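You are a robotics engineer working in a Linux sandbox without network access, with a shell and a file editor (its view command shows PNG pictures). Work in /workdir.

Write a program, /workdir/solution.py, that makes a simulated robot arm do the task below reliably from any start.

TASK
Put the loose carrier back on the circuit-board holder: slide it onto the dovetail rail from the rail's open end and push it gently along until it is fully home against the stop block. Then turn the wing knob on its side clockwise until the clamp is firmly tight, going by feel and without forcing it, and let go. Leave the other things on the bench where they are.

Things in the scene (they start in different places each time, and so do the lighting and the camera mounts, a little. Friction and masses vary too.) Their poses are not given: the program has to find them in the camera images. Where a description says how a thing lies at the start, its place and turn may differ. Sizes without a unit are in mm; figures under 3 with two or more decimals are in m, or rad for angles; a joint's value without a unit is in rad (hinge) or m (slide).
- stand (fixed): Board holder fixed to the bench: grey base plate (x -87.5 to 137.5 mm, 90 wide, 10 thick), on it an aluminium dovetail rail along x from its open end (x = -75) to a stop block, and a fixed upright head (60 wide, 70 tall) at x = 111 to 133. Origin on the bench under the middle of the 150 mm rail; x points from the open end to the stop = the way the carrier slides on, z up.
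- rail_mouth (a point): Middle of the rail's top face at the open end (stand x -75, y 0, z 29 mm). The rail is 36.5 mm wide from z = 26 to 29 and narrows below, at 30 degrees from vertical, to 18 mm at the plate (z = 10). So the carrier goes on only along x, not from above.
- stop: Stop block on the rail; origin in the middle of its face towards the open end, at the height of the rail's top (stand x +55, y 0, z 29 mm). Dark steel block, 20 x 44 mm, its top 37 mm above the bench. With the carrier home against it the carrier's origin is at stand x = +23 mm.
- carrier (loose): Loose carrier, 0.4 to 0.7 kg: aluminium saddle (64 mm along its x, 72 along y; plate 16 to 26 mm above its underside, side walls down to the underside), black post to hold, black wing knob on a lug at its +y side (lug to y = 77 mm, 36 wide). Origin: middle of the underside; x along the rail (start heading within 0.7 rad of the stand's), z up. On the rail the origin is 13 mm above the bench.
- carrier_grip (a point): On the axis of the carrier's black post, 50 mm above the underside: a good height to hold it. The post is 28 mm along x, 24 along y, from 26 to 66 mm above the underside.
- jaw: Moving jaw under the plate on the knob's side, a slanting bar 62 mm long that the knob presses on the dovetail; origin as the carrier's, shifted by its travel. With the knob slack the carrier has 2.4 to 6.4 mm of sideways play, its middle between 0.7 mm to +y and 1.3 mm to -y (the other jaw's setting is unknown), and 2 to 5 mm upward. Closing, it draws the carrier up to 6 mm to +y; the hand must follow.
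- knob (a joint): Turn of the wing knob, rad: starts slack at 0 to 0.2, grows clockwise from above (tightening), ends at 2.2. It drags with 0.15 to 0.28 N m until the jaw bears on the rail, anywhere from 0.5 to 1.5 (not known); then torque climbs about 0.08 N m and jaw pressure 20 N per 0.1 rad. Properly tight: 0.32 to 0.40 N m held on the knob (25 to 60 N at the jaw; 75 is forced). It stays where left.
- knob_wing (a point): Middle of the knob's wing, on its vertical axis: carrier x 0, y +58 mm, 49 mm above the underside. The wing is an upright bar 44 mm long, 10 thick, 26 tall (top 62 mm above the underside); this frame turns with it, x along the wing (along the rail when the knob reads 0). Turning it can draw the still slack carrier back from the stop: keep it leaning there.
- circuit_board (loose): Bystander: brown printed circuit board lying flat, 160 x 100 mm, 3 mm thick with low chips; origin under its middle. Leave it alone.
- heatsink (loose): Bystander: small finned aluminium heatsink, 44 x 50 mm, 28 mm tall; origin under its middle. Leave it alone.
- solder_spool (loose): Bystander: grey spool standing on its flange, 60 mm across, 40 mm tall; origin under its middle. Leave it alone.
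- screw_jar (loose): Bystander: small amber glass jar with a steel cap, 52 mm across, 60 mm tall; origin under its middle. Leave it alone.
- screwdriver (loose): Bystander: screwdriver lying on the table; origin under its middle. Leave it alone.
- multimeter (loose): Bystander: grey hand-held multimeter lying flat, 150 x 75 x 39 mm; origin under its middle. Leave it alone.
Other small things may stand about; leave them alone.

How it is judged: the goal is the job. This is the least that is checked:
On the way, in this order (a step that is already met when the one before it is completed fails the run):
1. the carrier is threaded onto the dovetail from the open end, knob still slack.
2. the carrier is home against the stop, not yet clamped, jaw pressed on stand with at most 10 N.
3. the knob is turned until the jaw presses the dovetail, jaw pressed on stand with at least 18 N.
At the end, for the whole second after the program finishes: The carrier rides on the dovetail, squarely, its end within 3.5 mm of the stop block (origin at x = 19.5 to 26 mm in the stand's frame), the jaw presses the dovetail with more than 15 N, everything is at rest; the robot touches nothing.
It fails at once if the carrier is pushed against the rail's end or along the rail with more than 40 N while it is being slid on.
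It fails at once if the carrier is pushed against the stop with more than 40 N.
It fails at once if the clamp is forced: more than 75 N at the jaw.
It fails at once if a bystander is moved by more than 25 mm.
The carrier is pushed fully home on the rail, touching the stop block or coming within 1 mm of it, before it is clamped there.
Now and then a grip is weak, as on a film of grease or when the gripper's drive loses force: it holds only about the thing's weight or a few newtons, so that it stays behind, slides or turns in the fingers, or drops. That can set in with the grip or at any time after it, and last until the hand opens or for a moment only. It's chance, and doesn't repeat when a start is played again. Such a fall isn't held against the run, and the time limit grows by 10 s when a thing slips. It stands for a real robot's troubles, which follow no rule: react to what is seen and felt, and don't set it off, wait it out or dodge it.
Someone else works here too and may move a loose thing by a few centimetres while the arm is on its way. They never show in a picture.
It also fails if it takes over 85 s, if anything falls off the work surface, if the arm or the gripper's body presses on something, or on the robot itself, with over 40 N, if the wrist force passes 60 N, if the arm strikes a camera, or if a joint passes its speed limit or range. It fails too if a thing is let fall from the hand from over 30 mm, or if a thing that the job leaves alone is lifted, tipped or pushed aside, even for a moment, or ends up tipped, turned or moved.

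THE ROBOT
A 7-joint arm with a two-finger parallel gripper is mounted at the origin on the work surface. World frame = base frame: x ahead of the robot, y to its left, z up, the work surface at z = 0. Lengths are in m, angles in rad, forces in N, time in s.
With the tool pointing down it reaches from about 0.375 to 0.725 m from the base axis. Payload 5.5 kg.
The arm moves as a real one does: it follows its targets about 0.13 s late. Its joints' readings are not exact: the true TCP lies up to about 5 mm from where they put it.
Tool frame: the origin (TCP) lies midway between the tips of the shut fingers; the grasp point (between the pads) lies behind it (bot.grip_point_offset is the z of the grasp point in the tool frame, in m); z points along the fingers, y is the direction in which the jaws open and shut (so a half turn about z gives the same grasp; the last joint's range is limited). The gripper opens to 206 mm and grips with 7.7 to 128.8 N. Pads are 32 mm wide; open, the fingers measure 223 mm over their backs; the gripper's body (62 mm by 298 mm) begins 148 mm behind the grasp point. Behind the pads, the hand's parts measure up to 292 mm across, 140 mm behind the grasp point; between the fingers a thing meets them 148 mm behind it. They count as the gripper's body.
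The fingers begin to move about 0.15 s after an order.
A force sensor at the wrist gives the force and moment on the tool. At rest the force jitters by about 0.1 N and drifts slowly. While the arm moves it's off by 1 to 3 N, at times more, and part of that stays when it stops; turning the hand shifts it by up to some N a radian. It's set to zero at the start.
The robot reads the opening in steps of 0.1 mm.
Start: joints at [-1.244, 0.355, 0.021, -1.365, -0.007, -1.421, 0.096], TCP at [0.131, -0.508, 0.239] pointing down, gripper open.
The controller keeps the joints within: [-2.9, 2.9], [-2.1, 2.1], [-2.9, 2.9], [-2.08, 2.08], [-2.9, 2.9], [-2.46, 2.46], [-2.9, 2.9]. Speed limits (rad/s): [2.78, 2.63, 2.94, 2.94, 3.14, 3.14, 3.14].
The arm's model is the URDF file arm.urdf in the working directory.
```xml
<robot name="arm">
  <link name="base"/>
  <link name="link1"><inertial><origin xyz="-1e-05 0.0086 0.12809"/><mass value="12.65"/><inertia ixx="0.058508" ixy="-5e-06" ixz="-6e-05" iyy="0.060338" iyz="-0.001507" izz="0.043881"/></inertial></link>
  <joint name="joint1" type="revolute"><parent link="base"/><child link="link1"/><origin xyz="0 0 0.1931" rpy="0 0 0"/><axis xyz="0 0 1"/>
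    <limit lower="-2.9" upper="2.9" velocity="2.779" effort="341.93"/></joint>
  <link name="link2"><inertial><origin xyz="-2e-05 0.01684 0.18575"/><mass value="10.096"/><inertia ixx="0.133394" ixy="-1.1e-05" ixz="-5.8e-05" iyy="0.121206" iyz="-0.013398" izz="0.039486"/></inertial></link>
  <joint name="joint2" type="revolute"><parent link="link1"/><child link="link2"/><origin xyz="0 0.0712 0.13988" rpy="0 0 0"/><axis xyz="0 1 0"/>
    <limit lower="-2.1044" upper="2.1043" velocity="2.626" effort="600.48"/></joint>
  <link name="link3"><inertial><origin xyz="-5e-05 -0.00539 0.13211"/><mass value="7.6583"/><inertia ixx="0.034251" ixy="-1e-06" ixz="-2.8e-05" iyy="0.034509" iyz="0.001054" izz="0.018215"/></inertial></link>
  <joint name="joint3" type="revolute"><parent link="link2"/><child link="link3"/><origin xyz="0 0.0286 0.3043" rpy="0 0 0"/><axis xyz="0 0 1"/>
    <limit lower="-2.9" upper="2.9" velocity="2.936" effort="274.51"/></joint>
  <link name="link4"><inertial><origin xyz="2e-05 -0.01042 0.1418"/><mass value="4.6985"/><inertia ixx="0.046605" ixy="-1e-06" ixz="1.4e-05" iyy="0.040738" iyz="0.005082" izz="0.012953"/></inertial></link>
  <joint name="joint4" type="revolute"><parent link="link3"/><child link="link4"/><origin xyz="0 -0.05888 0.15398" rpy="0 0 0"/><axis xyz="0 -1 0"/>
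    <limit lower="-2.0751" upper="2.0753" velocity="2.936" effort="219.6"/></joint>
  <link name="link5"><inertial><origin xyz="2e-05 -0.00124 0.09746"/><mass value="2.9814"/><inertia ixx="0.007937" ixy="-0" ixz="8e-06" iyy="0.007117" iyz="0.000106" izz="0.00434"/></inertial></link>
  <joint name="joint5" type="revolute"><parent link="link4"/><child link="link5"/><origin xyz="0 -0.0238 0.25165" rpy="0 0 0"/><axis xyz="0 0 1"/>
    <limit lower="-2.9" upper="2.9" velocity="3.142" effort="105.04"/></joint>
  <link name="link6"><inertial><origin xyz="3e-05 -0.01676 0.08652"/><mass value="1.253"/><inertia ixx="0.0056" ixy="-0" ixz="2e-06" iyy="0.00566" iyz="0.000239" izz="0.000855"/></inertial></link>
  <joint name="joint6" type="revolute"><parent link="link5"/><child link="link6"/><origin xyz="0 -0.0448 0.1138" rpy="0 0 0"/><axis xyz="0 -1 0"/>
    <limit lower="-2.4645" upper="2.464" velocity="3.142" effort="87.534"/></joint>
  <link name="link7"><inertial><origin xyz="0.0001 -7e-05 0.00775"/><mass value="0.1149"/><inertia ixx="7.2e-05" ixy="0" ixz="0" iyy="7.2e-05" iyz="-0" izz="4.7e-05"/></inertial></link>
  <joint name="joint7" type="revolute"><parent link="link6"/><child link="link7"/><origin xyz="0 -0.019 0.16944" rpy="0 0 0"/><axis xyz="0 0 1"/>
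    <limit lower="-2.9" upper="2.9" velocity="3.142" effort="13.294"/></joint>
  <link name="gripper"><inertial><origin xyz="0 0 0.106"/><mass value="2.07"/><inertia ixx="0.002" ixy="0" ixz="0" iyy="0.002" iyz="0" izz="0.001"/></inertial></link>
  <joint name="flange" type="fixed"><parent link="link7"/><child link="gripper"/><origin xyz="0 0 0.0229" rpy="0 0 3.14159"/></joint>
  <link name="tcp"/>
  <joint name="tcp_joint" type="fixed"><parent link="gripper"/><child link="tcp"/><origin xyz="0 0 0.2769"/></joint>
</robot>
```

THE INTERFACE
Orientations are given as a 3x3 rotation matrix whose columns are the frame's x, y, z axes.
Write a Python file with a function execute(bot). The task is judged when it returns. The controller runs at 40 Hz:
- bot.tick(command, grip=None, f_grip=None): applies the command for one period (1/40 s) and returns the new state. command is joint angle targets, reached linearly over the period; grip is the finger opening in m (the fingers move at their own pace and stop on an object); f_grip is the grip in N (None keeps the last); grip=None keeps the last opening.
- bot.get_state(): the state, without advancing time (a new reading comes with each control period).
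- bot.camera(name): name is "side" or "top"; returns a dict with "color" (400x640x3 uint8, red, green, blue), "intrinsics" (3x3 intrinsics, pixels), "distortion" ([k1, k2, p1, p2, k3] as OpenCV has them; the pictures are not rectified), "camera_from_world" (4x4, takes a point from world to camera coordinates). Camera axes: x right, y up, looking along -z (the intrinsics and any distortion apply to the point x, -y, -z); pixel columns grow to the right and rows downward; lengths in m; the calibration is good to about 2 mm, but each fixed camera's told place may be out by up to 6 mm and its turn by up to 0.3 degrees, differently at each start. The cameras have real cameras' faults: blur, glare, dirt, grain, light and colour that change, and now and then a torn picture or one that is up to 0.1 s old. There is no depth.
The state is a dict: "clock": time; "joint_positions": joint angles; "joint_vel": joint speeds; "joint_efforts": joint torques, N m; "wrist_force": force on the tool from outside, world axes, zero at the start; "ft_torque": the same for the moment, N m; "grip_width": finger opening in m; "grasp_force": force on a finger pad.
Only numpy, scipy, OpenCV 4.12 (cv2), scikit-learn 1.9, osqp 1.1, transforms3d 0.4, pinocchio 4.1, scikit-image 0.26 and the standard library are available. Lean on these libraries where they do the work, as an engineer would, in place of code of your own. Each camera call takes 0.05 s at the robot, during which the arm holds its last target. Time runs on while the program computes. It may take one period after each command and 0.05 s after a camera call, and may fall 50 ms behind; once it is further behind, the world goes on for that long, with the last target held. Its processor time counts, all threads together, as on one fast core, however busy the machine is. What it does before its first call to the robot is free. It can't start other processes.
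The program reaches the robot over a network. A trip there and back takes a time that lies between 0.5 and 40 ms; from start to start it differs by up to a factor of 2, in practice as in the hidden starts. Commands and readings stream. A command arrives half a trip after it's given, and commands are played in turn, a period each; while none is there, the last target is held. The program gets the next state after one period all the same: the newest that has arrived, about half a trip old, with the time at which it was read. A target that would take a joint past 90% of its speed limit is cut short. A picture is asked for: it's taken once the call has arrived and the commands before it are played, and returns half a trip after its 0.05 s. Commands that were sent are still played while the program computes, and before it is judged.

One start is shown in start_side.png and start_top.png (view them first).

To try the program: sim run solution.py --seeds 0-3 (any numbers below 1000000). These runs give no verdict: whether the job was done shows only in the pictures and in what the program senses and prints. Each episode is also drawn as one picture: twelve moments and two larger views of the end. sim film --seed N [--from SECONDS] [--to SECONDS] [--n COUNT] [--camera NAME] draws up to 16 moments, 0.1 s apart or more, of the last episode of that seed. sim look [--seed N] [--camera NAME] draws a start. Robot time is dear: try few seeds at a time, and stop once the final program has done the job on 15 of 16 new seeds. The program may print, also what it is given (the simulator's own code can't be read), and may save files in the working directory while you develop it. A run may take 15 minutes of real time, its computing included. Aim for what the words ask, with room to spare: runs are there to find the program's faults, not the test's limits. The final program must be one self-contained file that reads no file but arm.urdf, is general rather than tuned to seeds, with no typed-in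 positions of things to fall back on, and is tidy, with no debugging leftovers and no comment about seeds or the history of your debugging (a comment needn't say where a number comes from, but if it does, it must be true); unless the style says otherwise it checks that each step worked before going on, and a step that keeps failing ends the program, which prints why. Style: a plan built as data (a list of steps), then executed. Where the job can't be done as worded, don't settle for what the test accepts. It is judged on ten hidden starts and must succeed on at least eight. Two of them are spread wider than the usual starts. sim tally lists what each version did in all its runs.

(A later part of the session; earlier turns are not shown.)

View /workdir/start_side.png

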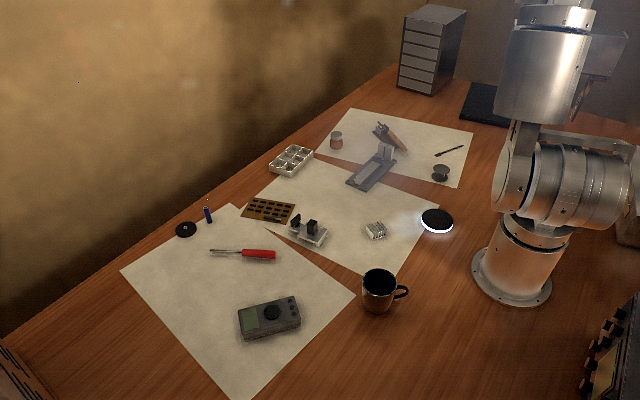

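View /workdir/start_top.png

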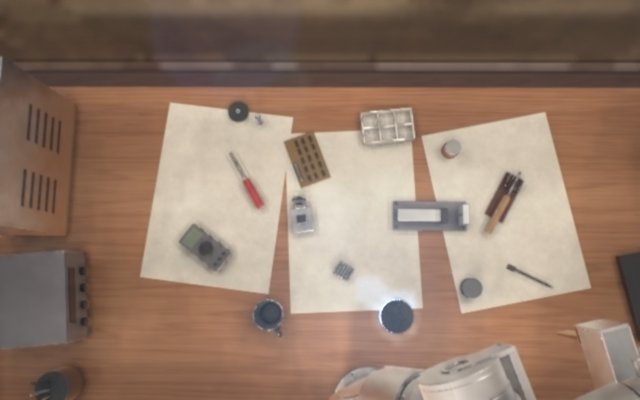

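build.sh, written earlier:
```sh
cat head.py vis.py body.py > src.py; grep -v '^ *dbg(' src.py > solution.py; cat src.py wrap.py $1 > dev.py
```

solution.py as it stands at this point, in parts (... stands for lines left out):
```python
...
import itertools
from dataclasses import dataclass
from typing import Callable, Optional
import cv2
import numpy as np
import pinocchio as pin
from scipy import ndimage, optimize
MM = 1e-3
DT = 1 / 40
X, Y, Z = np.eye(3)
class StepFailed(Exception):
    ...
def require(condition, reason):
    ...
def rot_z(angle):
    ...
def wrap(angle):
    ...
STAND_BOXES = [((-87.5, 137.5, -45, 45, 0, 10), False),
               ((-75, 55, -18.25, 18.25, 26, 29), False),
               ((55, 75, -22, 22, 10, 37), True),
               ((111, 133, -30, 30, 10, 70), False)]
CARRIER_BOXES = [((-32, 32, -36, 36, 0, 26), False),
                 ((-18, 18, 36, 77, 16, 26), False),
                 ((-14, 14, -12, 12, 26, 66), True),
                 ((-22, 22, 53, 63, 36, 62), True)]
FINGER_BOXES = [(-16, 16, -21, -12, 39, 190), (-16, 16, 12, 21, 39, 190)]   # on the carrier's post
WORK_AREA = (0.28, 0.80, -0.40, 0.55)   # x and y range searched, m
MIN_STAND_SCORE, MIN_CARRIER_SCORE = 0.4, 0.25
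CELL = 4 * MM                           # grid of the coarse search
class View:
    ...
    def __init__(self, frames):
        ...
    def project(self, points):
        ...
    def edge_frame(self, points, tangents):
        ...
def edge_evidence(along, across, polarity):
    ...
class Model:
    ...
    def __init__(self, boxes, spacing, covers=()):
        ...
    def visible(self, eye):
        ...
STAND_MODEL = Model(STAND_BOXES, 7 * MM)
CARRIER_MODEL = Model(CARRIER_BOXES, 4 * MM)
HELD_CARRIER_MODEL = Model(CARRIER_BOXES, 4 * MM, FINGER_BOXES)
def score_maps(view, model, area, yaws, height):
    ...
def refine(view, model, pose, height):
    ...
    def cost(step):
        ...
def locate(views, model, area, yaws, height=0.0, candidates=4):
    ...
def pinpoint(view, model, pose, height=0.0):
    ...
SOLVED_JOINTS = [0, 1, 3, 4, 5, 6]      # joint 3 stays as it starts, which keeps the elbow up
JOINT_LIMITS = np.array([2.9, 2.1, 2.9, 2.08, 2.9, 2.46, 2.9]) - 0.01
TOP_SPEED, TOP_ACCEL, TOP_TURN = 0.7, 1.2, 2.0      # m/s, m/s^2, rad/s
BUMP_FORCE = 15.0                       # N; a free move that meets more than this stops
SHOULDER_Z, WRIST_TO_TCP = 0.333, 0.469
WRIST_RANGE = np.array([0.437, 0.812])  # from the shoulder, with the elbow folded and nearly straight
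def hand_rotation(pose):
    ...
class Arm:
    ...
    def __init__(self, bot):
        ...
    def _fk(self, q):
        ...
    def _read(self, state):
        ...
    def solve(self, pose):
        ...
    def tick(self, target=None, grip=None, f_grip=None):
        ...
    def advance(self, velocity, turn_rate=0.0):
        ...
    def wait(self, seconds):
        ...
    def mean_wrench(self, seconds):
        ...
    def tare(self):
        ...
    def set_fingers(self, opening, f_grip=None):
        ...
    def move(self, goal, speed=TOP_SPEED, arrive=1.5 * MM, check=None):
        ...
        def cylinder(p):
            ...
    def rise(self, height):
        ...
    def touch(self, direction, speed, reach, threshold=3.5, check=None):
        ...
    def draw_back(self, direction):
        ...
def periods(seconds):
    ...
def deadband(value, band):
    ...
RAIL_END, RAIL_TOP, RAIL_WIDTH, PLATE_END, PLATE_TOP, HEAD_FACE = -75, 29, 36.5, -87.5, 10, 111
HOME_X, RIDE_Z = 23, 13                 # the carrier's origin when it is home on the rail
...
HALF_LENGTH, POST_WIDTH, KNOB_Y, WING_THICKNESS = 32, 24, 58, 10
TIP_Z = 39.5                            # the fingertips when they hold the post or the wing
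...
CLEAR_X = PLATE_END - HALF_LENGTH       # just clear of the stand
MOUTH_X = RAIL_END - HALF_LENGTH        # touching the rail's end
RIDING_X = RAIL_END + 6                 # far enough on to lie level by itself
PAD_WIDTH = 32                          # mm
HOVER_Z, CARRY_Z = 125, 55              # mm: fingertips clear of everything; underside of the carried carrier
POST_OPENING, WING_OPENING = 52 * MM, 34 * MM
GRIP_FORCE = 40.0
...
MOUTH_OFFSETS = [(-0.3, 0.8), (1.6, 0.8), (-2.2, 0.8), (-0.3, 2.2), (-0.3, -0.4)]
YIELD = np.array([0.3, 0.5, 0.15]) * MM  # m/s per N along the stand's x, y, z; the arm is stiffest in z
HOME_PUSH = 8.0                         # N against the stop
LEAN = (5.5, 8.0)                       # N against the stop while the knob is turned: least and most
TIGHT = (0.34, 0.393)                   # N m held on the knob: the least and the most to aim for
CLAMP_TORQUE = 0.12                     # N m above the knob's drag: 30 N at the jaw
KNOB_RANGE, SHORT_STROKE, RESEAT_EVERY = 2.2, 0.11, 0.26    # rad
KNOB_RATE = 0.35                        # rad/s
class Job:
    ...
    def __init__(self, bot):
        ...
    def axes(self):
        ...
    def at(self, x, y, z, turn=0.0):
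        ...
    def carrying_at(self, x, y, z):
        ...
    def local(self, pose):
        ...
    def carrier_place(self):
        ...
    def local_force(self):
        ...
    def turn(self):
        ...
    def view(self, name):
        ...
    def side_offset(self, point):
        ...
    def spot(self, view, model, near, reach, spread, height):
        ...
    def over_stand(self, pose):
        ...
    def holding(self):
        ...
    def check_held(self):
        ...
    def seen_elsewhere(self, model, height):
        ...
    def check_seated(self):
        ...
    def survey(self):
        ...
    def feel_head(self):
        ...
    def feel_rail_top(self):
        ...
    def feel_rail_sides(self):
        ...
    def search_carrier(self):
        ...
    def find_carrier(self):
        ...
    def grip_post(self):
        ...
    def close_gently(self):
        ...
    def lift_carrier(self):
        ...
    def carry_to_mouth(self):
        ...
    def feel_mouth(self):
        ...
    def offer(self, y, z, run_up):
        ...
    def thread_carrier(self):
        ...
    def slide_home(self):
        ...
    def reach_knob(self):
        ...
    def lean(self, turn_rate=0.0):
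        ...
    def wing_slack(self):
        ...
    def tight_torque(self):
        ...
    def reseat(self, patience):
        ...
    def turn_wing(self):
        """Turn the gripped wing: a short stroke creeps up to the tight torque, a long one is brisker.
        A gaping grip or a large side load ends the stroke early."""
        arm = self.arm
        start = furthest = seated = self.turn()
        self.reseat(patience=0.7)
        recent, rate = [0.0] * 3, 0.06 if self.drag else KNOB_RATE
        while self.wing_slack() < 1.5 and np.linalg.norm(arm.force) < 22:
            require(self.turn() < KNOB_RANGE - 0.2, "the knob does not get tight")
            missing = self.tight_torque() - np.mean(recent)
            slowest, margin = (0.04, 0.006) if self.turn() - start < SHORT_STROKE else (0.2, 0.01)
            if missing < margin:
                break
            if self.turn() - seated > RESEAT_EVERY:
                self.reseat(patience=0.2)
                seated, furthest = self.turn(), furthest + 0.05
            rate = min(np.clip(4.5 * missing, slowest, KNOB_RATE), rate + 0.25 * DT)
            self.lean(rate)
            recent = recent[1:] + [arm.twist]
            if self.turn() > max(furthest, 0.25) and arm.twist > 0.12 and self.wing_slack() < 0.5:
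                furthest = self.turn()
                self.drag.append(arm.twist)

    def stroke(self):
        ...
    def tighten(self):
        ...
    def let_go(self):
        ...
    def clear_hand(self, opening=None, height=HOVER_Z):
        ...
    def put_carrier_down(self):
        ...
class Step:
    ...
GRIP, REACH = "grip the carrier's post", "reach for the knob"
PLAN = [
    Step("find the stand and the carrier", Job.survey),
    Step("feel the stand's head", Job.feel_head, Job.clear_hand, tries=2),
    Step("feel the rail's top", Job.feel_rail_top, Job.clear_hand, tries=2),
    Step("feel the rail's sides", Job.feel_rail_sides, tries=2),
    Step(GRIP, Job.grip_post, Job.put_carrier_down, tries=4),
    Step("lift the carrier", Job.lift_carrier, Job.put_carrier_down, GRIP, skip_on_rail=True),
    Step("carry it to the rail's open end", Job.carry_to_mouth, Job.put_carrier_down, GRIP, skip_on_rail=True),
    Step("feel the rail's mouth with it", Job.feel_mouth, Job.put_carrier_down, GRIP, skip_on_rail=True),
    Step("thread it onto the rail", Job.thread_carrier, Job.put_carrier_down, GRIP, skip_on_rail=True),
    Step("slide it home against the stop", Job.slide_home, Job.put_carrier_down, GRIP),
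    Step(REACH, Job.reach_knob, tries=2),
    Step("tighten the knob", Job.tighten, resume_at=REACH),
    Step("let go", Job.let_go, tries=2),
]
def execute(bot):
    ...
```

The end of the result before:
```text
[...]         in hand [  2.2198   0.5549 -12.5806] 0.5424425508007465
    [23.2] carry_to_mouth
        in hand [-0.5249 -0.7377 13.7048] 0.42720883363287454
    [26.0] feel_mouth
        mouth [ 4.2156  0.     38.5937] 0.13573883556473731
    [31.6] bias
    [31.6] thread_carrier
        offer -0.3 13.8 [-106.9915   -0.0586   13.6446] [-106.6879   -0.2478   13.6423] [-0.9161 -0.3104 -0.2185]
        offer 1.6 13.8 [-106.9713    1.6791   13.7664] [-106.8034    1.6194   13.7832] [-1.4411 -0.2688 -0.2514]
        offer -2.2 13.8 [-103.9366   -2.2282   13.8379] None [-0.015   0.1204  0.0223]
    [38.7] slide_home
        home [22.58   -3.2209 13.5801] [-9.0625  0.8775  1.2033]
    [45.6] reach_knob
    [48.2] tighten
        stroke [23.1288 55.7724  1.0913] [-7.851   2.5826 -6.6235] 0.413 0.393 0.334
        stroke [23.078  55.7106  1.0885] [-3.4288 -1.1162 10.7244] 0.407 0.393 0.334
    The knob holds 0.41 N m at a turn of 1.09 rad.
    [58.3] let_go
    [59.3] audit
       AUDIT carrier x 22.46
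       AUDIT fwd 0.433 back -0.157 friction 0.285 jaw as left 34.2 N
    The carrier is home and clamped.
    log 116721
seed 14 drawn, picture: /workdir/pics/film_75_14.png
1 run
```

```bash
cd /workdir; sed -i 's/else (0.2, 0.01)/else (0.2, 0.018)/' body.py; sh build.sh x2.py; sed -n '1,50p;175,800p' solution.py; awk 'length>120' solution.py
```

```text
"""Slide the carrier onto the dovetail rail, push it home and tighten its wing knob.

The cameras find the stand and the carrier to about a centimetre. The dovetail leaves about a
millimetre, so the fingers first feel out the stand, and the carrier then feels out the rail's
mouth. The job is the list PLAN at the end of the file; execute() works through it.

Lengths are in m, except where a name or a comment says mm. A pose is (x, y, z, heading).
"""
import itertools
from dataclasses import dataclass
from typing import Callable, Optional

import cv2
import numpy as np
import pinocchio as pin
from scipy import ndimage, optimize

MM = 1e-3
DT = 1 / 40
X, Y, Z = np.eye(3)


class StepFailed(Exception):
    """A step did not reach its goal; the message says why."""


def require(condition, reason):
    if not condition:
        raise StepFailed(reason)


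def rot_z(angle):
    c, s = np.cos(angle), np.sin(angle)
    return np.array([[c, -s, 0], [s, c, 0], [0, 0, 1.0]])


def wrap(angle):
    return (angle + np.pi) % (2 * np.pi) - np.pi


# ---------------------------------------------------------------- vision
# Boxes as (x0, x1, y0, y1, z0, z1) in mm in the thing's frame, and whether the box is black.
STAND_BOXES = [((-87.5, 137.5, -45, 45, 0, 10), False),
               ((-75, 55, -18.25, 18.25, 26, 29), False),
               ((55, 75, -22, 22, 10, 37), True),
               ((111, 133, -30, 30, 10, 70), False)]
CARRIER_BOXES = [((-32, 32, -36, 36, 0, 26), False),
                 ((-18, 18, 36, 77, 16, 26), False),
                 ((-14, 14, -12, 12, 26, 66), True),
                 ((-22, 22, 53, 63, 36, 62), True)]

    def cost(step):
        x, y, yaw = pose + step * unit
        R = rot_z(yaw)
        along, across = view.edge_frame((points @ R.T + [x, y, height])[None], (tangents @ R.T)[None])
        return -float(edge_evidence(along[0], across[0], polarity) @ weight)

    fit = optimize.minimize(cost, np.zeros(3), method="Nelder-Mead", options=dict(
        initial_simplex=np.vstack([-np.ones(3), 2 * np.eye(3)]), xatol=0.1, fatol=1e-3))
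    return pose + fit.x * unit, -fit.fun


def locate(views, model, area, yaws, height=0.0, candidates=4):
    """The model's (x, y, yaw) and score in each view, at the place on which the views agree best."""
    slack = 4 if len(views) > 1 else 0      # cells by which a camera's calibration may be off
    maps = [score_maps(v, model, area, yaws, height) for v in views]
    size = (1, 2 * slack + 1, 2 * slack + 1)
    joint = sum(ndimage.maximum_filter(m, size) for m in maps)
    results = []
    for _ in range(candidates):
        k, i, j = np.unravel_index(joint.argmax(), joint.shape)
        joint[max(k - 2, 0):k + 3, max(i - 5, 0):i + 6, max(j - 5, 0):j + 6] = -np.inf
        i0, j0 = max(i - slack, 0), max(j - slack, 0)
        fits = []
        for view, m in zip(views, maps):
            patch = m[k, i0:i + slack + 1, j0:j + slack + 1]
            di, dj = np.unravel_index(patch.argmax(), patch.shape)
            start = np.array([area[0] + CELL * (i0 + di), area[2] + CELL * (j0 + dj), yaws[k]])
            fits.append(refine(view, model, start, height))
        results.append(fits)
    results.sort(key=lambda fits: -sum(score for _, score in fits))
    poses, scores = zip(*results[0])
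    return np.array(poses), np.array(scores)


def pinpoint(view, model, pose, height=0.0):
    """A second, finer search about a pose that locate() found."""
    x, y, yaw = pose
    area = (x - 5 * CELL, x + 5 * CELL, y - 5 * CELL, y + 5 * CELL)
    poses, _ = locate([view], model, area, yaw + np.linspace(-0.06, 0.06, 7), height, candidates=2)
    return poses[0]


# ---------------------------------------------------------------- arm
SOLVED_JOINTS = [0, 1, 3, 4, 5, 6]      # joint 3 stays as it starts, which keeps the elbow up
JOINT_LIMITS = np.array([2.9, 2.1, 2.9, 2.08, 2.9, 2.46, 2.9]) - 0.01
TOP_SPEED, TOP_ACCEL, TOP_TURN = 0.7, 1.2, 2.0      # m/s, m/s^2, rad/s
BUMP_FORCE = 15.0                       # N; a free move that meets more than this stops
SHOULDER_Z, WRIST_TO_TCP = 0.333, 0.469
WRIST_RANGE = np.array([0.437, 0.812])  # from the shoulder, with the elbow folded and nearly straight


def hand_rotation(pose):
    """Straight down, but for the small tilt it takes to get to a place at the limit of the arm's reach."""
    x, y, z, heading = pose
    radius = np.hypot(x, y)
    inner, outer = np.sqrt(np.maximum(WRIST_RANGE ** 2 - (z + WRIST_TO_TCP - SHOULDER_Z) ** 2, 0))
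    tilt = (np.clip(radius, inner, outer) - radius) / WRIST_TO_TCP
    return pin.exp3(tilt / radius * np.array([-y, x, 0])) @ rot_z(heading) @ np.diag([1.0, -1, -1])


class Arm:
    """Cartesian control of the downward-pointing hand."""

    def __init__(self, bot):
        self.model = pin.buildModelFromUrdf("arm.urdf")
        self.data = self.model.createData()
        self.tcp = self.model.getFrameId("tcp")
        self.bot = bot
        self.zero = np.zeros(6)
        self._read(bot.get_state())
        self.q = np.array(self.state["joint_positions"])
        self.target = self.pose.copy()

    def _fk(self, q):
        pin.framesForwardKinematics(self.model, self.data, q)
        return self.data.oMf[self.tcp]

    def _read(self, state):
        self.state = state
        tool = self._fk(np.array(state["joint_positions"]))
        heading = np.arctan2(tool.rotation[1, 0], tool.rotation[0, 0])
        if hasattr(self, "target"):
            heading = self.target[3] + wrap(heading - self.target[3])
        self.pose = np.append(tool.translation, heading)
        self.wrench = np.r_[state["wrist_force"], state["ft_torque"]] - self.zero
        self.force, self.twist = self.wrench[:3], self.wrench[5]
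        self.width = state["grip_width"]

    def solve(self, pose):
        q, rotation = self.q.copy(), hand_rotation(pose)
        for _ in range(6):
            tool = self._fk(q)
            error = np.r_[pose[:3] - tool.translation, pin.log3(rotation @ tool.rotation.T)]
            if np.abs(error).max() < 1e-6:
                break
            jacobian = pin.computeFrameJacobian(self.model, self.data, q, self.tcp, pin.LOCAL_WORLD_ALIGNED)
            q[SOLVED_JOINTS] += np.linalg.solve(jacobian[:, SOLVED_JOINTS], error)
        require(np.abs(error).max() < 1e-4 and (np.abs(q) < JOINT_LIMITS).all(), "the pose is out of reach")
        return q

    def tick(self, target=None, grip=None, f_grip=None):
        if target is not None:
            self.q = self.solve(target)
            self.target = np.array(target)
        self._read(self.bot.tick(self.q.copy(), grip, f_grip))

    def advance(self, velocity, turn_rate=0.0):
        self.tick(self.target + np.append(velocity, turn_rate) * DT)

    def wait(self, seconds):
        for _ in periods(seconds):
            self.tick()

    def mean_wrench(self, seconds):
        return np.mean([self.tick() or self.wrench for _ in periods(seconds)], axis=0)

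    def tare(self):
        self.zero = self.zero + self.mean_wrench(0.15)
        self.tick()

    def set_fingers(self, opening, f_grip=None):
        """Order an opening and wait until the fingers have come to rest."""
        self.tick(None, opening, f_grip)
        self.wait(0.25)
        for _ in periods(2):
            before = self.width
            self.wait(0.05)
            if abs(self.width - before) < 0.15 * MM:
                return

    def move(self, goal, speed=TOP_SPEED, arrive=1.5 * MM, check=None):
        """A smooth move, linear in cylinder coordinates about the base. It stops at a bump."""
        def cylinder(p):
            return np.array([np.hypot(p[0], p[1]), np.arctan2(p[1], p[0]), p[2], p[3]])

        a, b = cylinder(self.target), cylinder(goal)
        length = np.linalg.norm((b - a)[:3] * [1, max(a[0], b[0]), 1])
        turn = max(abs(b[3] - a[3]), abs(b[3] - a[3] - b[1] + a[1]))
        duration = max(0.2, 1.875 * length / speed, np.sqrt(5.8 * length / TOP_ACCEL), 1.875 * turn / TOP_TURN)
        count = int(np.ceil(duration / DT))
        limit = np.linalg.norm(self.force) + BUMP_FORCE
        for i in range(1, count + 20):
            u = min(i / count, 1)
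            r, angle, z, heading = a + (b - a) * u ** 3 * (10 - 15 * u + 6 * u * u)
            self.tick([r * np.cos(angle), r * np.sin(angle), z, heading])
            if np.linalg.norm(self.force) > limit:
                self.tick(self.pose)
                raise StepFailed("the hand bumped into something")
            if check:
                check()
            if u == 1 and np.linalg.norm(self.pose[:3] - goal[:3]) < arrive:
                return

    def rise(self, height):
        if height > self.target[2] + MM:
            self.move(np.r_[self.target[:2], height, self.target[3]], arrive=8 * MM)

    def touch(self, direction, speed, reach, threshold=3.5, check=None):
        """Creep along direction. Returns the pose at contact, after drawing back, or None if there is none."""
        start = self.pose[:3].copy()
        for _ in periods(reach / speed + 1):
            self.advance(direction * speed)
            if -self.force @ direction > threshold:
                contact = self.pose.copy()
                self.draw_back(direction)
                return contact
            if check:
                check()
            if (self.pose[:3] - start) @ direction > reach:
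                break
        return None

    def draw_back(self, direction):
        """Leave a contact. The joints' friction keeps up the push until the target is some mm behind."""
        lead = (self.target - self.pose)[:3] @ direction
        self.tick(self.target - np.append(direction, 0) * (lead + 2 * MM))
        for _ in periods(1):
            if -self.force @ direction < 1.5:
                return
            self.advance(-direction * 15 * MM)
        raise StepFailed("the hand does not come free")


def periods(seconds):
    return range(max(1, round(seconds / DT)))


def deadband(value, band):
    return value - np.clip(value, -band, band)


# ---------------------------------------------------------------- the job
# Stand frame, mm
RAIL_END, RAIL_TOP, RAIL_WIDTH, PLATE_END, PLATE_TOP, HEAD_FACE = -75, 29, 36.5, -87.5, 10, 111
HOME_X, RIDE_Z = 23, 13                 # the carrier's origin when it is home on the rail
# Carrier frame, mm
HALF_LENGTH, POST_WIDTH, KNOB_Y, WING_THICKNESS = 32, 24, 58, 10
TIP_Z = 39.5                            # the fingertips when they hold the post or the wing
# The carrier's x in the stand's frame, mm
CLEAR_X = PLATE_END - HALF_LENGTH       # just clear of the stand
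MOUTH_X = RAIL_END - HALF_LENGTH        # touching the rail's end
RIDING_X = RAIL_END + 6                 # far enough on to lie level by itself
PAD_WIDTH = 32                          # mm
HOVER_Z, CARRY_Z = 125, 55              # mm: fingertips clear of everything; underside of the carried carrier
POST_OPENING, WING_OPENING = 52 * MM, 34 * MM
GRIP_FORCE = 40.0
# Where the carrier is offered to the mouth, in turn: mm sideways and above its riding height
MOUTH_OFFSETS = [(-0.3, 0.8), (1.6, 0.8), (-2.2, 0.8), (-0.3, 2.2), (-0.3, -0.4)]
YIELD = np.array([0.3, 0.5, 0.15]) * MM  # m/s per N along the stand's x, y, z; the arm is stiffest in z
HOME_PUSH = 8.0                         # N against the stop
LEAN = (5.5, 8.0)                       # N against the stop while the knob is turned: least and most
TIGHT = (0.34, 0.393)                   # N m held on the knob: the least and the most to aim for
CLAMP_TORQUE = 0.12                     # N m above the knob's drag: 30 N at the jaw
KNOB_RANGE, SHORT_STROKE, RESEAT_EVERY = 2.2, 0.11, 0.26    # rad
KNOB_RATE = 0.35                        # rad/s


class Job:
    """What is known about the scene, and the steps that act on it."""

    def __init__(self, bot):
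        self.bot, self.arm = bot, Arm(bot)
        self.origin, self.yaw = np.zeros(3), 0.0    # the stand's frame, as the joint readings place it
        self.flip = 0.0                             # hand heading minus carrier heading: a multiple of pi
        self.seen_stand = self.seen_carrier = None  # (x, y, yaw) in the top view and in the side view
        self.carrier = None                         # (x, y, yaw) where the carrier was last known to be
        self.free_place = None                      # hand pose at the first pick: the bench is clear there
        self.hold = np.zeros(3)                     # the fingertips in the carrier's frame, mm
        self.hold_error = 0.0                       # how far off hold may be along the rail, mm
        self.on_rail = False
        self.drag = []                              # torques felt on the turning knob
        self.knob = None                            # (x, y, turn) at which to grip the wing, mm and rad

    # -- frames and pictures
    @property
    def axes(self):
        return rot_z(self.yaw)

    def at(self, x, y, z, turn=0.0):
        """Hand pose for a place in the stand's frame (mm), turned clockwise by turn."""
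        return np.append(self.origin + self.axes @ np.array([x, y, z]) * MM, self.yaw + self.flip - turn)

    def carrying_at(self, x, y, z):
        """Hand pose that puts the held carrier's origin at a place in the stand's frame (mm)."""
        return self.at(*(self.hold + (x, y, z)))

    def local(self, pose):
        """A pose's place in the stand's frame, mm."""
        return (pose[:3] - self.origin) @ self.axes / MM

    def carrier_place(self):
        return self.local(self.arm.pose) - self.hold

    def local_force(self):
        return self.arm.force @ self.axes

    def turn(self):
        return self.yaw + self.flip - self.arm.pose[3]

    def view(self, name):
        return View([self.bot.camera(name) for _ in range(3)])

    def side_offset(self, point):
        """What to add to the side view's (x, y) near point to get what the joint readings call it."""
        shift = self.origin[:2] - self.seen_stand[:, :2]
        at_carrier = (self.seen_carrier[:, :2] + shift).mean(0) - self.seen_carrier[1, :2]
        way = self.seen_carrier[1, :2] - self.origin[:2]
        share = np.clip((point[:2] - self.origin[:2]) @ way / (way @ way), 0, 1)
        return shift[1] + share * (at_carrier - shift[1])

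    def spot(self, view, model, near, reach, spread, height):
        """The carrier's (x, y, yaw) within reach and spread of near in a side view, and its score."""
        x, y = near[:2] - self.side_offset(near)
        poses, scores = locate([view], model, (x - reach, x + reach, y - reach, y + reach),
                               near[2] + np.arange(-spread, spread + 0.01, 0.1), height * MM, candidates=2)
        return poses[0] + np.append(self.side_offset(poses[0]), 0), scores[0]

    def over_stand(self, pose):
        x, y, _ = self.local(pose)
        return CLEAR_X < x < HEAD_FACE and abs(y) < 30

    def holding(self):
        return abs(self.arm.width / MM - POST_WIDTH) < 3

    def check_held(self):
        require(self.holding(), "the carrier slipped out of the fingers")
< truncated lines 338-368 >
..., x = self.arm, HEAD_FACE - PAD_WIDTH / 2
        arm.tick(None, 0.0, 20)
        arm.move(self.at(x - 18, 0, HOVER_Z), arrive=10 * MM)
        arm.move(self.at(x - 18, 0, 52), arrive=3 * MM)
        arm.tare()
        contact = arm.touch(self.axes @ X, 9 * MM, 42 * MM)
        require(contact is not None, "the fingers did not meet the stand's head")
        self.origin += self.axes @ X * (self.local(contact)[0] - x) * MM

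    def feel_rail_top(self):
        """Touch the rail's top with the fingertips: the stand's z."""
        arm = self.arm
        arm.move(self.at(RAIL_END + 20, 0, 52), arrive=15 * MM)
        arm.move(self.at(RAIL_END + 20, 0, RAIL_TOP + 8), speed=0.05)
        arm.tare()
        contact = arm.touch(-Z, 4 * MM, 15 * MM)
        require(contact is not None, "the fingers did not meet the rail's top")
        self.origin[2] = contact[2] - RAIL_TOP * MM

    def feel_rail_sides(self):
        """Close lightly on the rail and centre the hand on it: the stand's y."""
        arm, x = self.arm, RAIL_END + 20
        arm.move(self.at(x, 0, RAIL_TOP + 3), speed=0.1)
        arm.set_fingers(72 * MM, 8)
        for y in (0, 14, -14):
            arm.move(self.at(x, y, RAIL_TOP + 3))
            arm.tare()
            if arm.touch(-Z, 6 * MM, (self.local(arm.pose)[2] - RAIL_TOP + 3.5) * MM) is None:
                break
            arm.move(self.at(x, y, RAIL_TOP + 3))
        else:
            raise StepFailed("the fingers do not go down beside the rail")
        z = self.local(arm.target)[2]
        arm.set_fingers(30 * MM)
        for _ in range(3):
            slack = arm.width / MM - RAIL_WIDTH
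            y = self.local(arm.pose)[1] + np.sign(self.local_force()[1]) * max(slack, 0) / 2
            if slack < 0.6:
                break
            arm.move(self.at(x, y, z))
            arm.wait(0.15)
        arm.tick(self.at(x, y, z))
        arm.set_fingers(64 * MM)
        arm.rise(self.at(0, 0, HOVER_Z)[2])
        require(abs(slack) < 1, "the fingers did not close on the rail")
        self.origin += self.axes @ Y * y * MM
        self.carrier = self.seen_carrier[1] + np.append(self.side_offset(self.seen_carrier[1]), 0)

    # -- fetching the carrier
    def search_carrier(self):
        """Take the hand out of the way and search the whole bench with both cameras."""
        self.arm.move(self.at(HEAD_FACE, 0, HOVER_Z), arrive=8 * MM)
        poses, scores = locate([self.view("top"), self.view("side")], CARRIER_MODEL, WORK_AREA,
                               self.yaw + np.arange(-1.5, 1.51, 0.125))
        require(scores.mean() > MIN_CARRIER_SCORE, "the carrier is not to be seen")
        self.carrier = poses[1] + np.append(self.side_offset(poses[1]), 0)

    def find_carrier(self):
        """Hover over the carrier, looking again until it is still there. Returns its underside's height, mm."""
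        for _ in range(4):
            before = self.carrier
            self.arm.move(np.r_[before[:2], self.at(0, 0, HOVER_Z)[2], before[2] + self.flip], arrive=8 * MM)
            view, base = self.view("side"), 0
            seen, score = self.spot(view, CARRIER_MODEL, before, 90 * MM, 0.8, base)
            if self.over_stand(seen):
                raised, _ = self.spot(view, CARRIER_MODEL, seen, 24 * MM, 0.1, RIDE_Z)
                base = np.interp(self.local(raised)[0], (CLEAR_X - 10, RIDING_X), (0, RIDE_Z))
                seen = seen + (raised - seen) * base / RIDE_Z
            if np.hypot(*(seen - before)[:2]) < 10 * MM and abs(seen[2] - before[2]) < 0.2:
                self.carrier = seen
                return base
            if score > MIN_CARRIER_SCORE:
                self.carrier = seen
            else:
                self.search_carrier()
        raise StepFailed("the carrier is not found twice in the same place")

    def grip_post(self):
        arm = self.arm
        self.clear_hand(POST_OPENING)
        base = self.find_carrier()
        x, y, yaw = self.carrier
        goal = np.array([x, y, self.at(0, 0, base + TIP_Z)[2], yaw + self.flip])
        self.on_rail = self.over_stand(goal) and self.local(goal)[0] > RIDING_X
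        if self.on_rail:
            goal = self.at(self.local(goal)[0], 0, RIDE_Z + TIP_Z)
        arm.move(goal + (0, 0, 42 * MM, 0), arrive=4 * MM)
        require(not self.seen_elsewhere(CARRIER_MODEL, base), "the carrier was moved")
        arm.tare()
        arm.move(goal, speed=0.12)
        self.close_gently()
        require(abs(arm.width / MM - POST_WIDTH) < 1.5, "the fingers did not close on the post")
        self.hold, self.hold_error = np.array([0, 0, self.local(arm.pose)[2] - base]), 6.0
        require(self.on_rail or not self.over_stand(goal), "the carrier lies askew on the stand's end")
        if self.free_place is None:
            self.free_place = arm.pose.copy()

    def close_gently(self):
        """Shut the fingers lightly, giving way sideways, and only then grip."""
        arm = self.arm
        arm.tick(None, 0.0, 10)
        for _ in periods(0.35):
            arm.advance(self.axes @ (YIELD * deadband(self.local_force(), 3)))
        arm.tick(None, 0.0, GRIP_FORCE)
        arm.wait(0.2)

    def lift_carrier(self):
        arm = self.arm
        top = arm.target + (0, 0, CARRY_Z * MM, 0)
        for _ in periods(0.4):      # slowly at first: the joints come unstuck one by one and swing the hand
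            arm.advance(15 * MM * Z)
        arm.move(top, speed=0.15, check=self.check_held)
        self.check_seated()

    def carry_to_mouth(self):
        self.arm.move(self.carrying_at(CLEAR_X, 0, CARRY_Z), speed=0.35, check=self.check_held)
        self.check_seated()
        self.arm.move(self.carrying_at(CLEAR_X + 2, 0, RIDE_Z + 9), speed=0.08, check=self.check_held)

    def feel_mouth(self):
        """Touch the rail's end and then the base plate with the carrier: where it sits in the hand."""
        arm = self.arm
        arm.tare()
        contact = arm.touch(self.axes @ X, 8 * MM, 20 * MM, 3, self.check_held)
        require(contact is not None, "the carrier did not meet the rail's end")
        self.hold[0], self.hold_error = self.local(contact)[0] - MOUTH_X, 2.0
        arm.move(self.carrying_at(MOUTH_X - 3.5, 0, RIDE_Z + 9))
        arm.tare()
        contact = arm.touch(-Z, 10 * MM, 7 * MM, 3, self.check_held)
        if contact is None:
            contact = arm.touch(-Z, 3 * MM, 8 * MM, 2, self.check_held)
        require(contact is not None, "the carrier did not meet the base plate")
        shift = self.local(contact)[2] - PLATE_TOP - self.hold[2]
        require(abs(shift) < 3, "the carrier has shifted in the fingers")
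        self.hold[2] += shift

    # -- onto the rail
    def offer(self, y, z, run_up):
        """Bring the carrier to the mouth at (y, z) mm and creep forward. True if it goes on."""
        arm, forward = self.arm, self.axes @ X
        arm.move(self.carrying_at(MOUTH_X - run_up, y, z), arrive=0.5 * MM)
        # Joints that reverse stick for a while. A run-up frees them; then the hand is given time to line up.
        for _ in periods(3):
            self.check_held()
            gap = MOUTH_X + self.hold[0] - self.local(arm.target)[0]
            if gap > 1.5:
                arm.advance(forward * np.clip(2.5 * gap, 5, 15) * MM)
            elif np.abs(self.carrier_place()[1:] - (y, z)).max() > 0.4:
                arm.tick()
            else:
                break
        blocked = arm.touch(forward, 5 * MM, (MOUTH_X + 3 - self.carrier_place()[0]) * MM, 6, self.check_held)
        return blocked is None and self.carrier_place()[0] > MOUTH_X + 2

    def thread_carrier(self):
        for attempt, (y, z) in enumerate(MOUTH_OFFSETS):
            if self.offer(y, RIDE_Z + z, run_up=12 if attempt else 4):
                return
        raise StepFailed("the carrier does not go onto the rail")

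    def slide_home(self):
        """Push along the rail, giving way across it, until the stop pushes back."""
        arm, speed = self.arm, 4 * MM
        for _ in periods(20):
            self.check_held()
            force, x = self.local_force(), self.carrier_place()[0]
            self.on_rail = x > RIDING_X
            rubbing = min(0.4 * np.hypot(force[1], force[2]), HOME_PUSH)
            stopped = -force[0] > HOME_PUSH + rubbing
            if stopped:
                break
            require(x < HOME_X + self.hold_error + 1, "the carrier stayed behind the hand")
            limit = np.clip(2.5 * (HOME_X - self.hold_error - 1 - x), 4, 24) * MM
            speed = min(speed + 20 * MM * DT, limit)
            velocity = YIELD * deadband(force, 0.5)
            velocity[0] = speed
            arm.advance(self.axes @ velocity)
        arm.tick(arm.target - np.append(self.axes @ X, 0) * speed * 0.13)
        require(stopped and x > HOME_X - self.hold_error,
                f"the carrier jammed {HOME_X - x:.0f} mm before the stop")
        self.knob = (HOME_X, self.carrier_place()[1] + KNOB_Y, 0.1)

    # -- the knob
    def reach_knob(self):
        x, y, turn = self.knob
        self.clear_hand(POST_OPENING if self.holding() else WING_OPENING, RIDE_Z + 78)
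        self.arm.tick(None, WING_OPENING)
        self.arm.move(self.at(x, y, RIDE_Z + 78, turn), arrive=4 * MM)
        self.arm.move(self.at(x, y, RIDE_Z + TIP_Z, turn), speed=0.1)

    def lean(self, turn_rate=0.0):
        """One period of following the knob while keeping the carrier against the stop."""
        force = self.local_force()
        force[0] += np.clip(-force[0], *LEAN)
        if self.local(self.arm.target)[0] > HOME_X + 4:
            force[0] = min(force[0], 0)
        self.arm.advance(self.axes @ (YIELD * force), -turn_rate)

    def wing_slack(self):
        return self.arm.width / MM - WING_THICKNESS

    def tight_torque(self):
        """The torque at which the jaw is firm, given the drag felt so far."""
        return np.clip(np.percentile(self.drag, 25) + CLAMP_TORQUE, *TIGHT) if self.drag else TIGHT[1]

    def reseat(self, patience):
        """The knob's torque wedges the slack carrier. Take it off, so that the lean puts the carrier home."""
        for _ in periods(0.1):
            self.lean(-KNOB_RATE)
        for _ in periods(0.15):
            self.lean()
        for _ in periods(patience):
            if -self.local_force()[0] > LEAN[0] - 1:
                return
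            self.lean()

    def turn_wing(self):
        """Turn the gripped wing: a short stroke creeps up to the tight torque, a long one is brisker.
        A gaping grip or a large side load ends the stroke early."""
        arm = self.arm
        start = furthest = seated = self.turn()
        self.reseat(patience=0.7)
        recent, rate = [0.0] * 3, 0.06 if self.drag else KNOB_RATE
        while self.wing_slack() < 1.5 and np.linalg.norm(arm.force) < 22:
            require(self.turn() < KNOB_RANGE - 0.2, "the knob does not get tight")
            missing = self.tight_torque() - np.mean(recent)
            slowest, margin = (0.04, 0.006) if self.turn() - start < SHORT_STROKE else (0.2, 0.018)
            if missing < margin:
                break
            if self.turn() - seated > RESEAT_EVERY:
                self.reseat(patience=0.2)
                seated, furthest = self.turn(), furthest + 0.05
            rate = min(np.clip(4.5 * missing, slowest, KNOB_RATE), rate + 0.25 * DT)
            self.lean(rate)
            recent = recent[1:] + [arm.twist]
            if self.turn() > max(furthest, 0.25) and arm.twist > 0.12 and self.wing_slack() < 0.5:
                furthest = self.turn()
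                self.drag.append(arm.twist)

    def stroke(self):
        """Grip the wing, turn it and let go. Returns the angle turned and the torque last held."""
        arm, start = self.arm, self.turn()
        self.close_gently()
        require(abs(self.wing_slack()) < 4, "the fingers did not close on the wing")
        self.turn_wing()
        arm.wait(0.15)
        held = arm.mean_wrench(0.1)
        # A gaping grip leaves the wing behind the hand. The next grip starts from the wing's turn,
        # and a little way along the force that was left.
        turn = self.turn() - max(self.wing_slack(), 0) / PAD_WIDTH
        self.knob = (*(self.local(arm.pose) + 0.04 * held[:3] @ self.axes)[:2], turn)
        arm.tick(None, (WING_THICKNESS + 8) * MM)
        arm.wait(0.2)
        arm.move(self.at(*self.knob[:2], RIDE_Z + TIP_Z, turn))
        held += arm.zero
        arm.tare()
        held -= arm.zero
        return turn - start, held[5]

    def tighten(self):
        """Side loads build up over a long stroke; they press the jaw too and add to the torque. Letting go
        sheds them, so the knob counts as tight only when a fresh grip finds the torque in a short stroke."""
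        self.arm.tare()
        for _ in range(6):
            turned, torque = self.stroke()
            if turned < SHORT_STROKE and torque > self.tight_torque() - 0.012:
                print(f"The knob holds {torque:.2f} N m at a turn of {self.knob[2]:.2f} rad.")
                return
        raise StepFailed("the knob does not hold the torque")

    def let_go(self):
        self.clear_hand(WING_OPENING)

    # -- recoveries
    def clear_hand(self, opening=None, height=HOVER_Z):
        """Let go of whatever is held and draw the fingers up."""
        arm = self.arm
        if opening is not None and abs(arm.width - opening) > 2 * MM:
            arm.set_fingers(opening)
        arm.rise(self.at(0, 0, height)[2])

    def put_carrier_down(self):
        """A carrier that sits badly in the hand is set down where it was found, to be gripped afresh."""
        arm = self.arm
        if self.on_rail or self.free_place is None or not self.holding():
            return
        if self.over_stand(arm.pose) and self.carrier_place()[2] < CARRY_Z / 2:
            while self.carrier_place()[0] > MOUTH_X - self.hold_error - 3:
                self.check_held()
                require(np.linalg.norm(arm.force) < 30, "the carrier is stuck on the rail")
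                arm.advance(self.axes @ (YIELD * deadband(self.local_force(), 3) - 15 * MM * X))
        above = self.free_place + (0, 0, CARRY_Z * MM, 0)
        arm.rise(above[2])
        arm.move(above, speed=0.35, check=self.check_held)
        arm.tick(None, 0.0, 15)
        arm.move(self.free_place + (0, 0, 28 * MM, 0), speed=0.1, check=self.check_held)
        arm.tare()
        arm.touch(-Z, 10 * MM, 30 * MM, 3, self.check_held)
        self.check_held()


# ---------------------------------------------------------------- the plan
@dataclass
class Step:
    name: str
    action: Callable[[Job], None]
    recovery: Optional[Callable[[Job], None]] = None    # run after a failure
    resume_at: Optional[str] = None                     # where to go on after it; by default this step
    skip_on_rail: bool = False                          # needless for a carrier that is gripped on the rail
```

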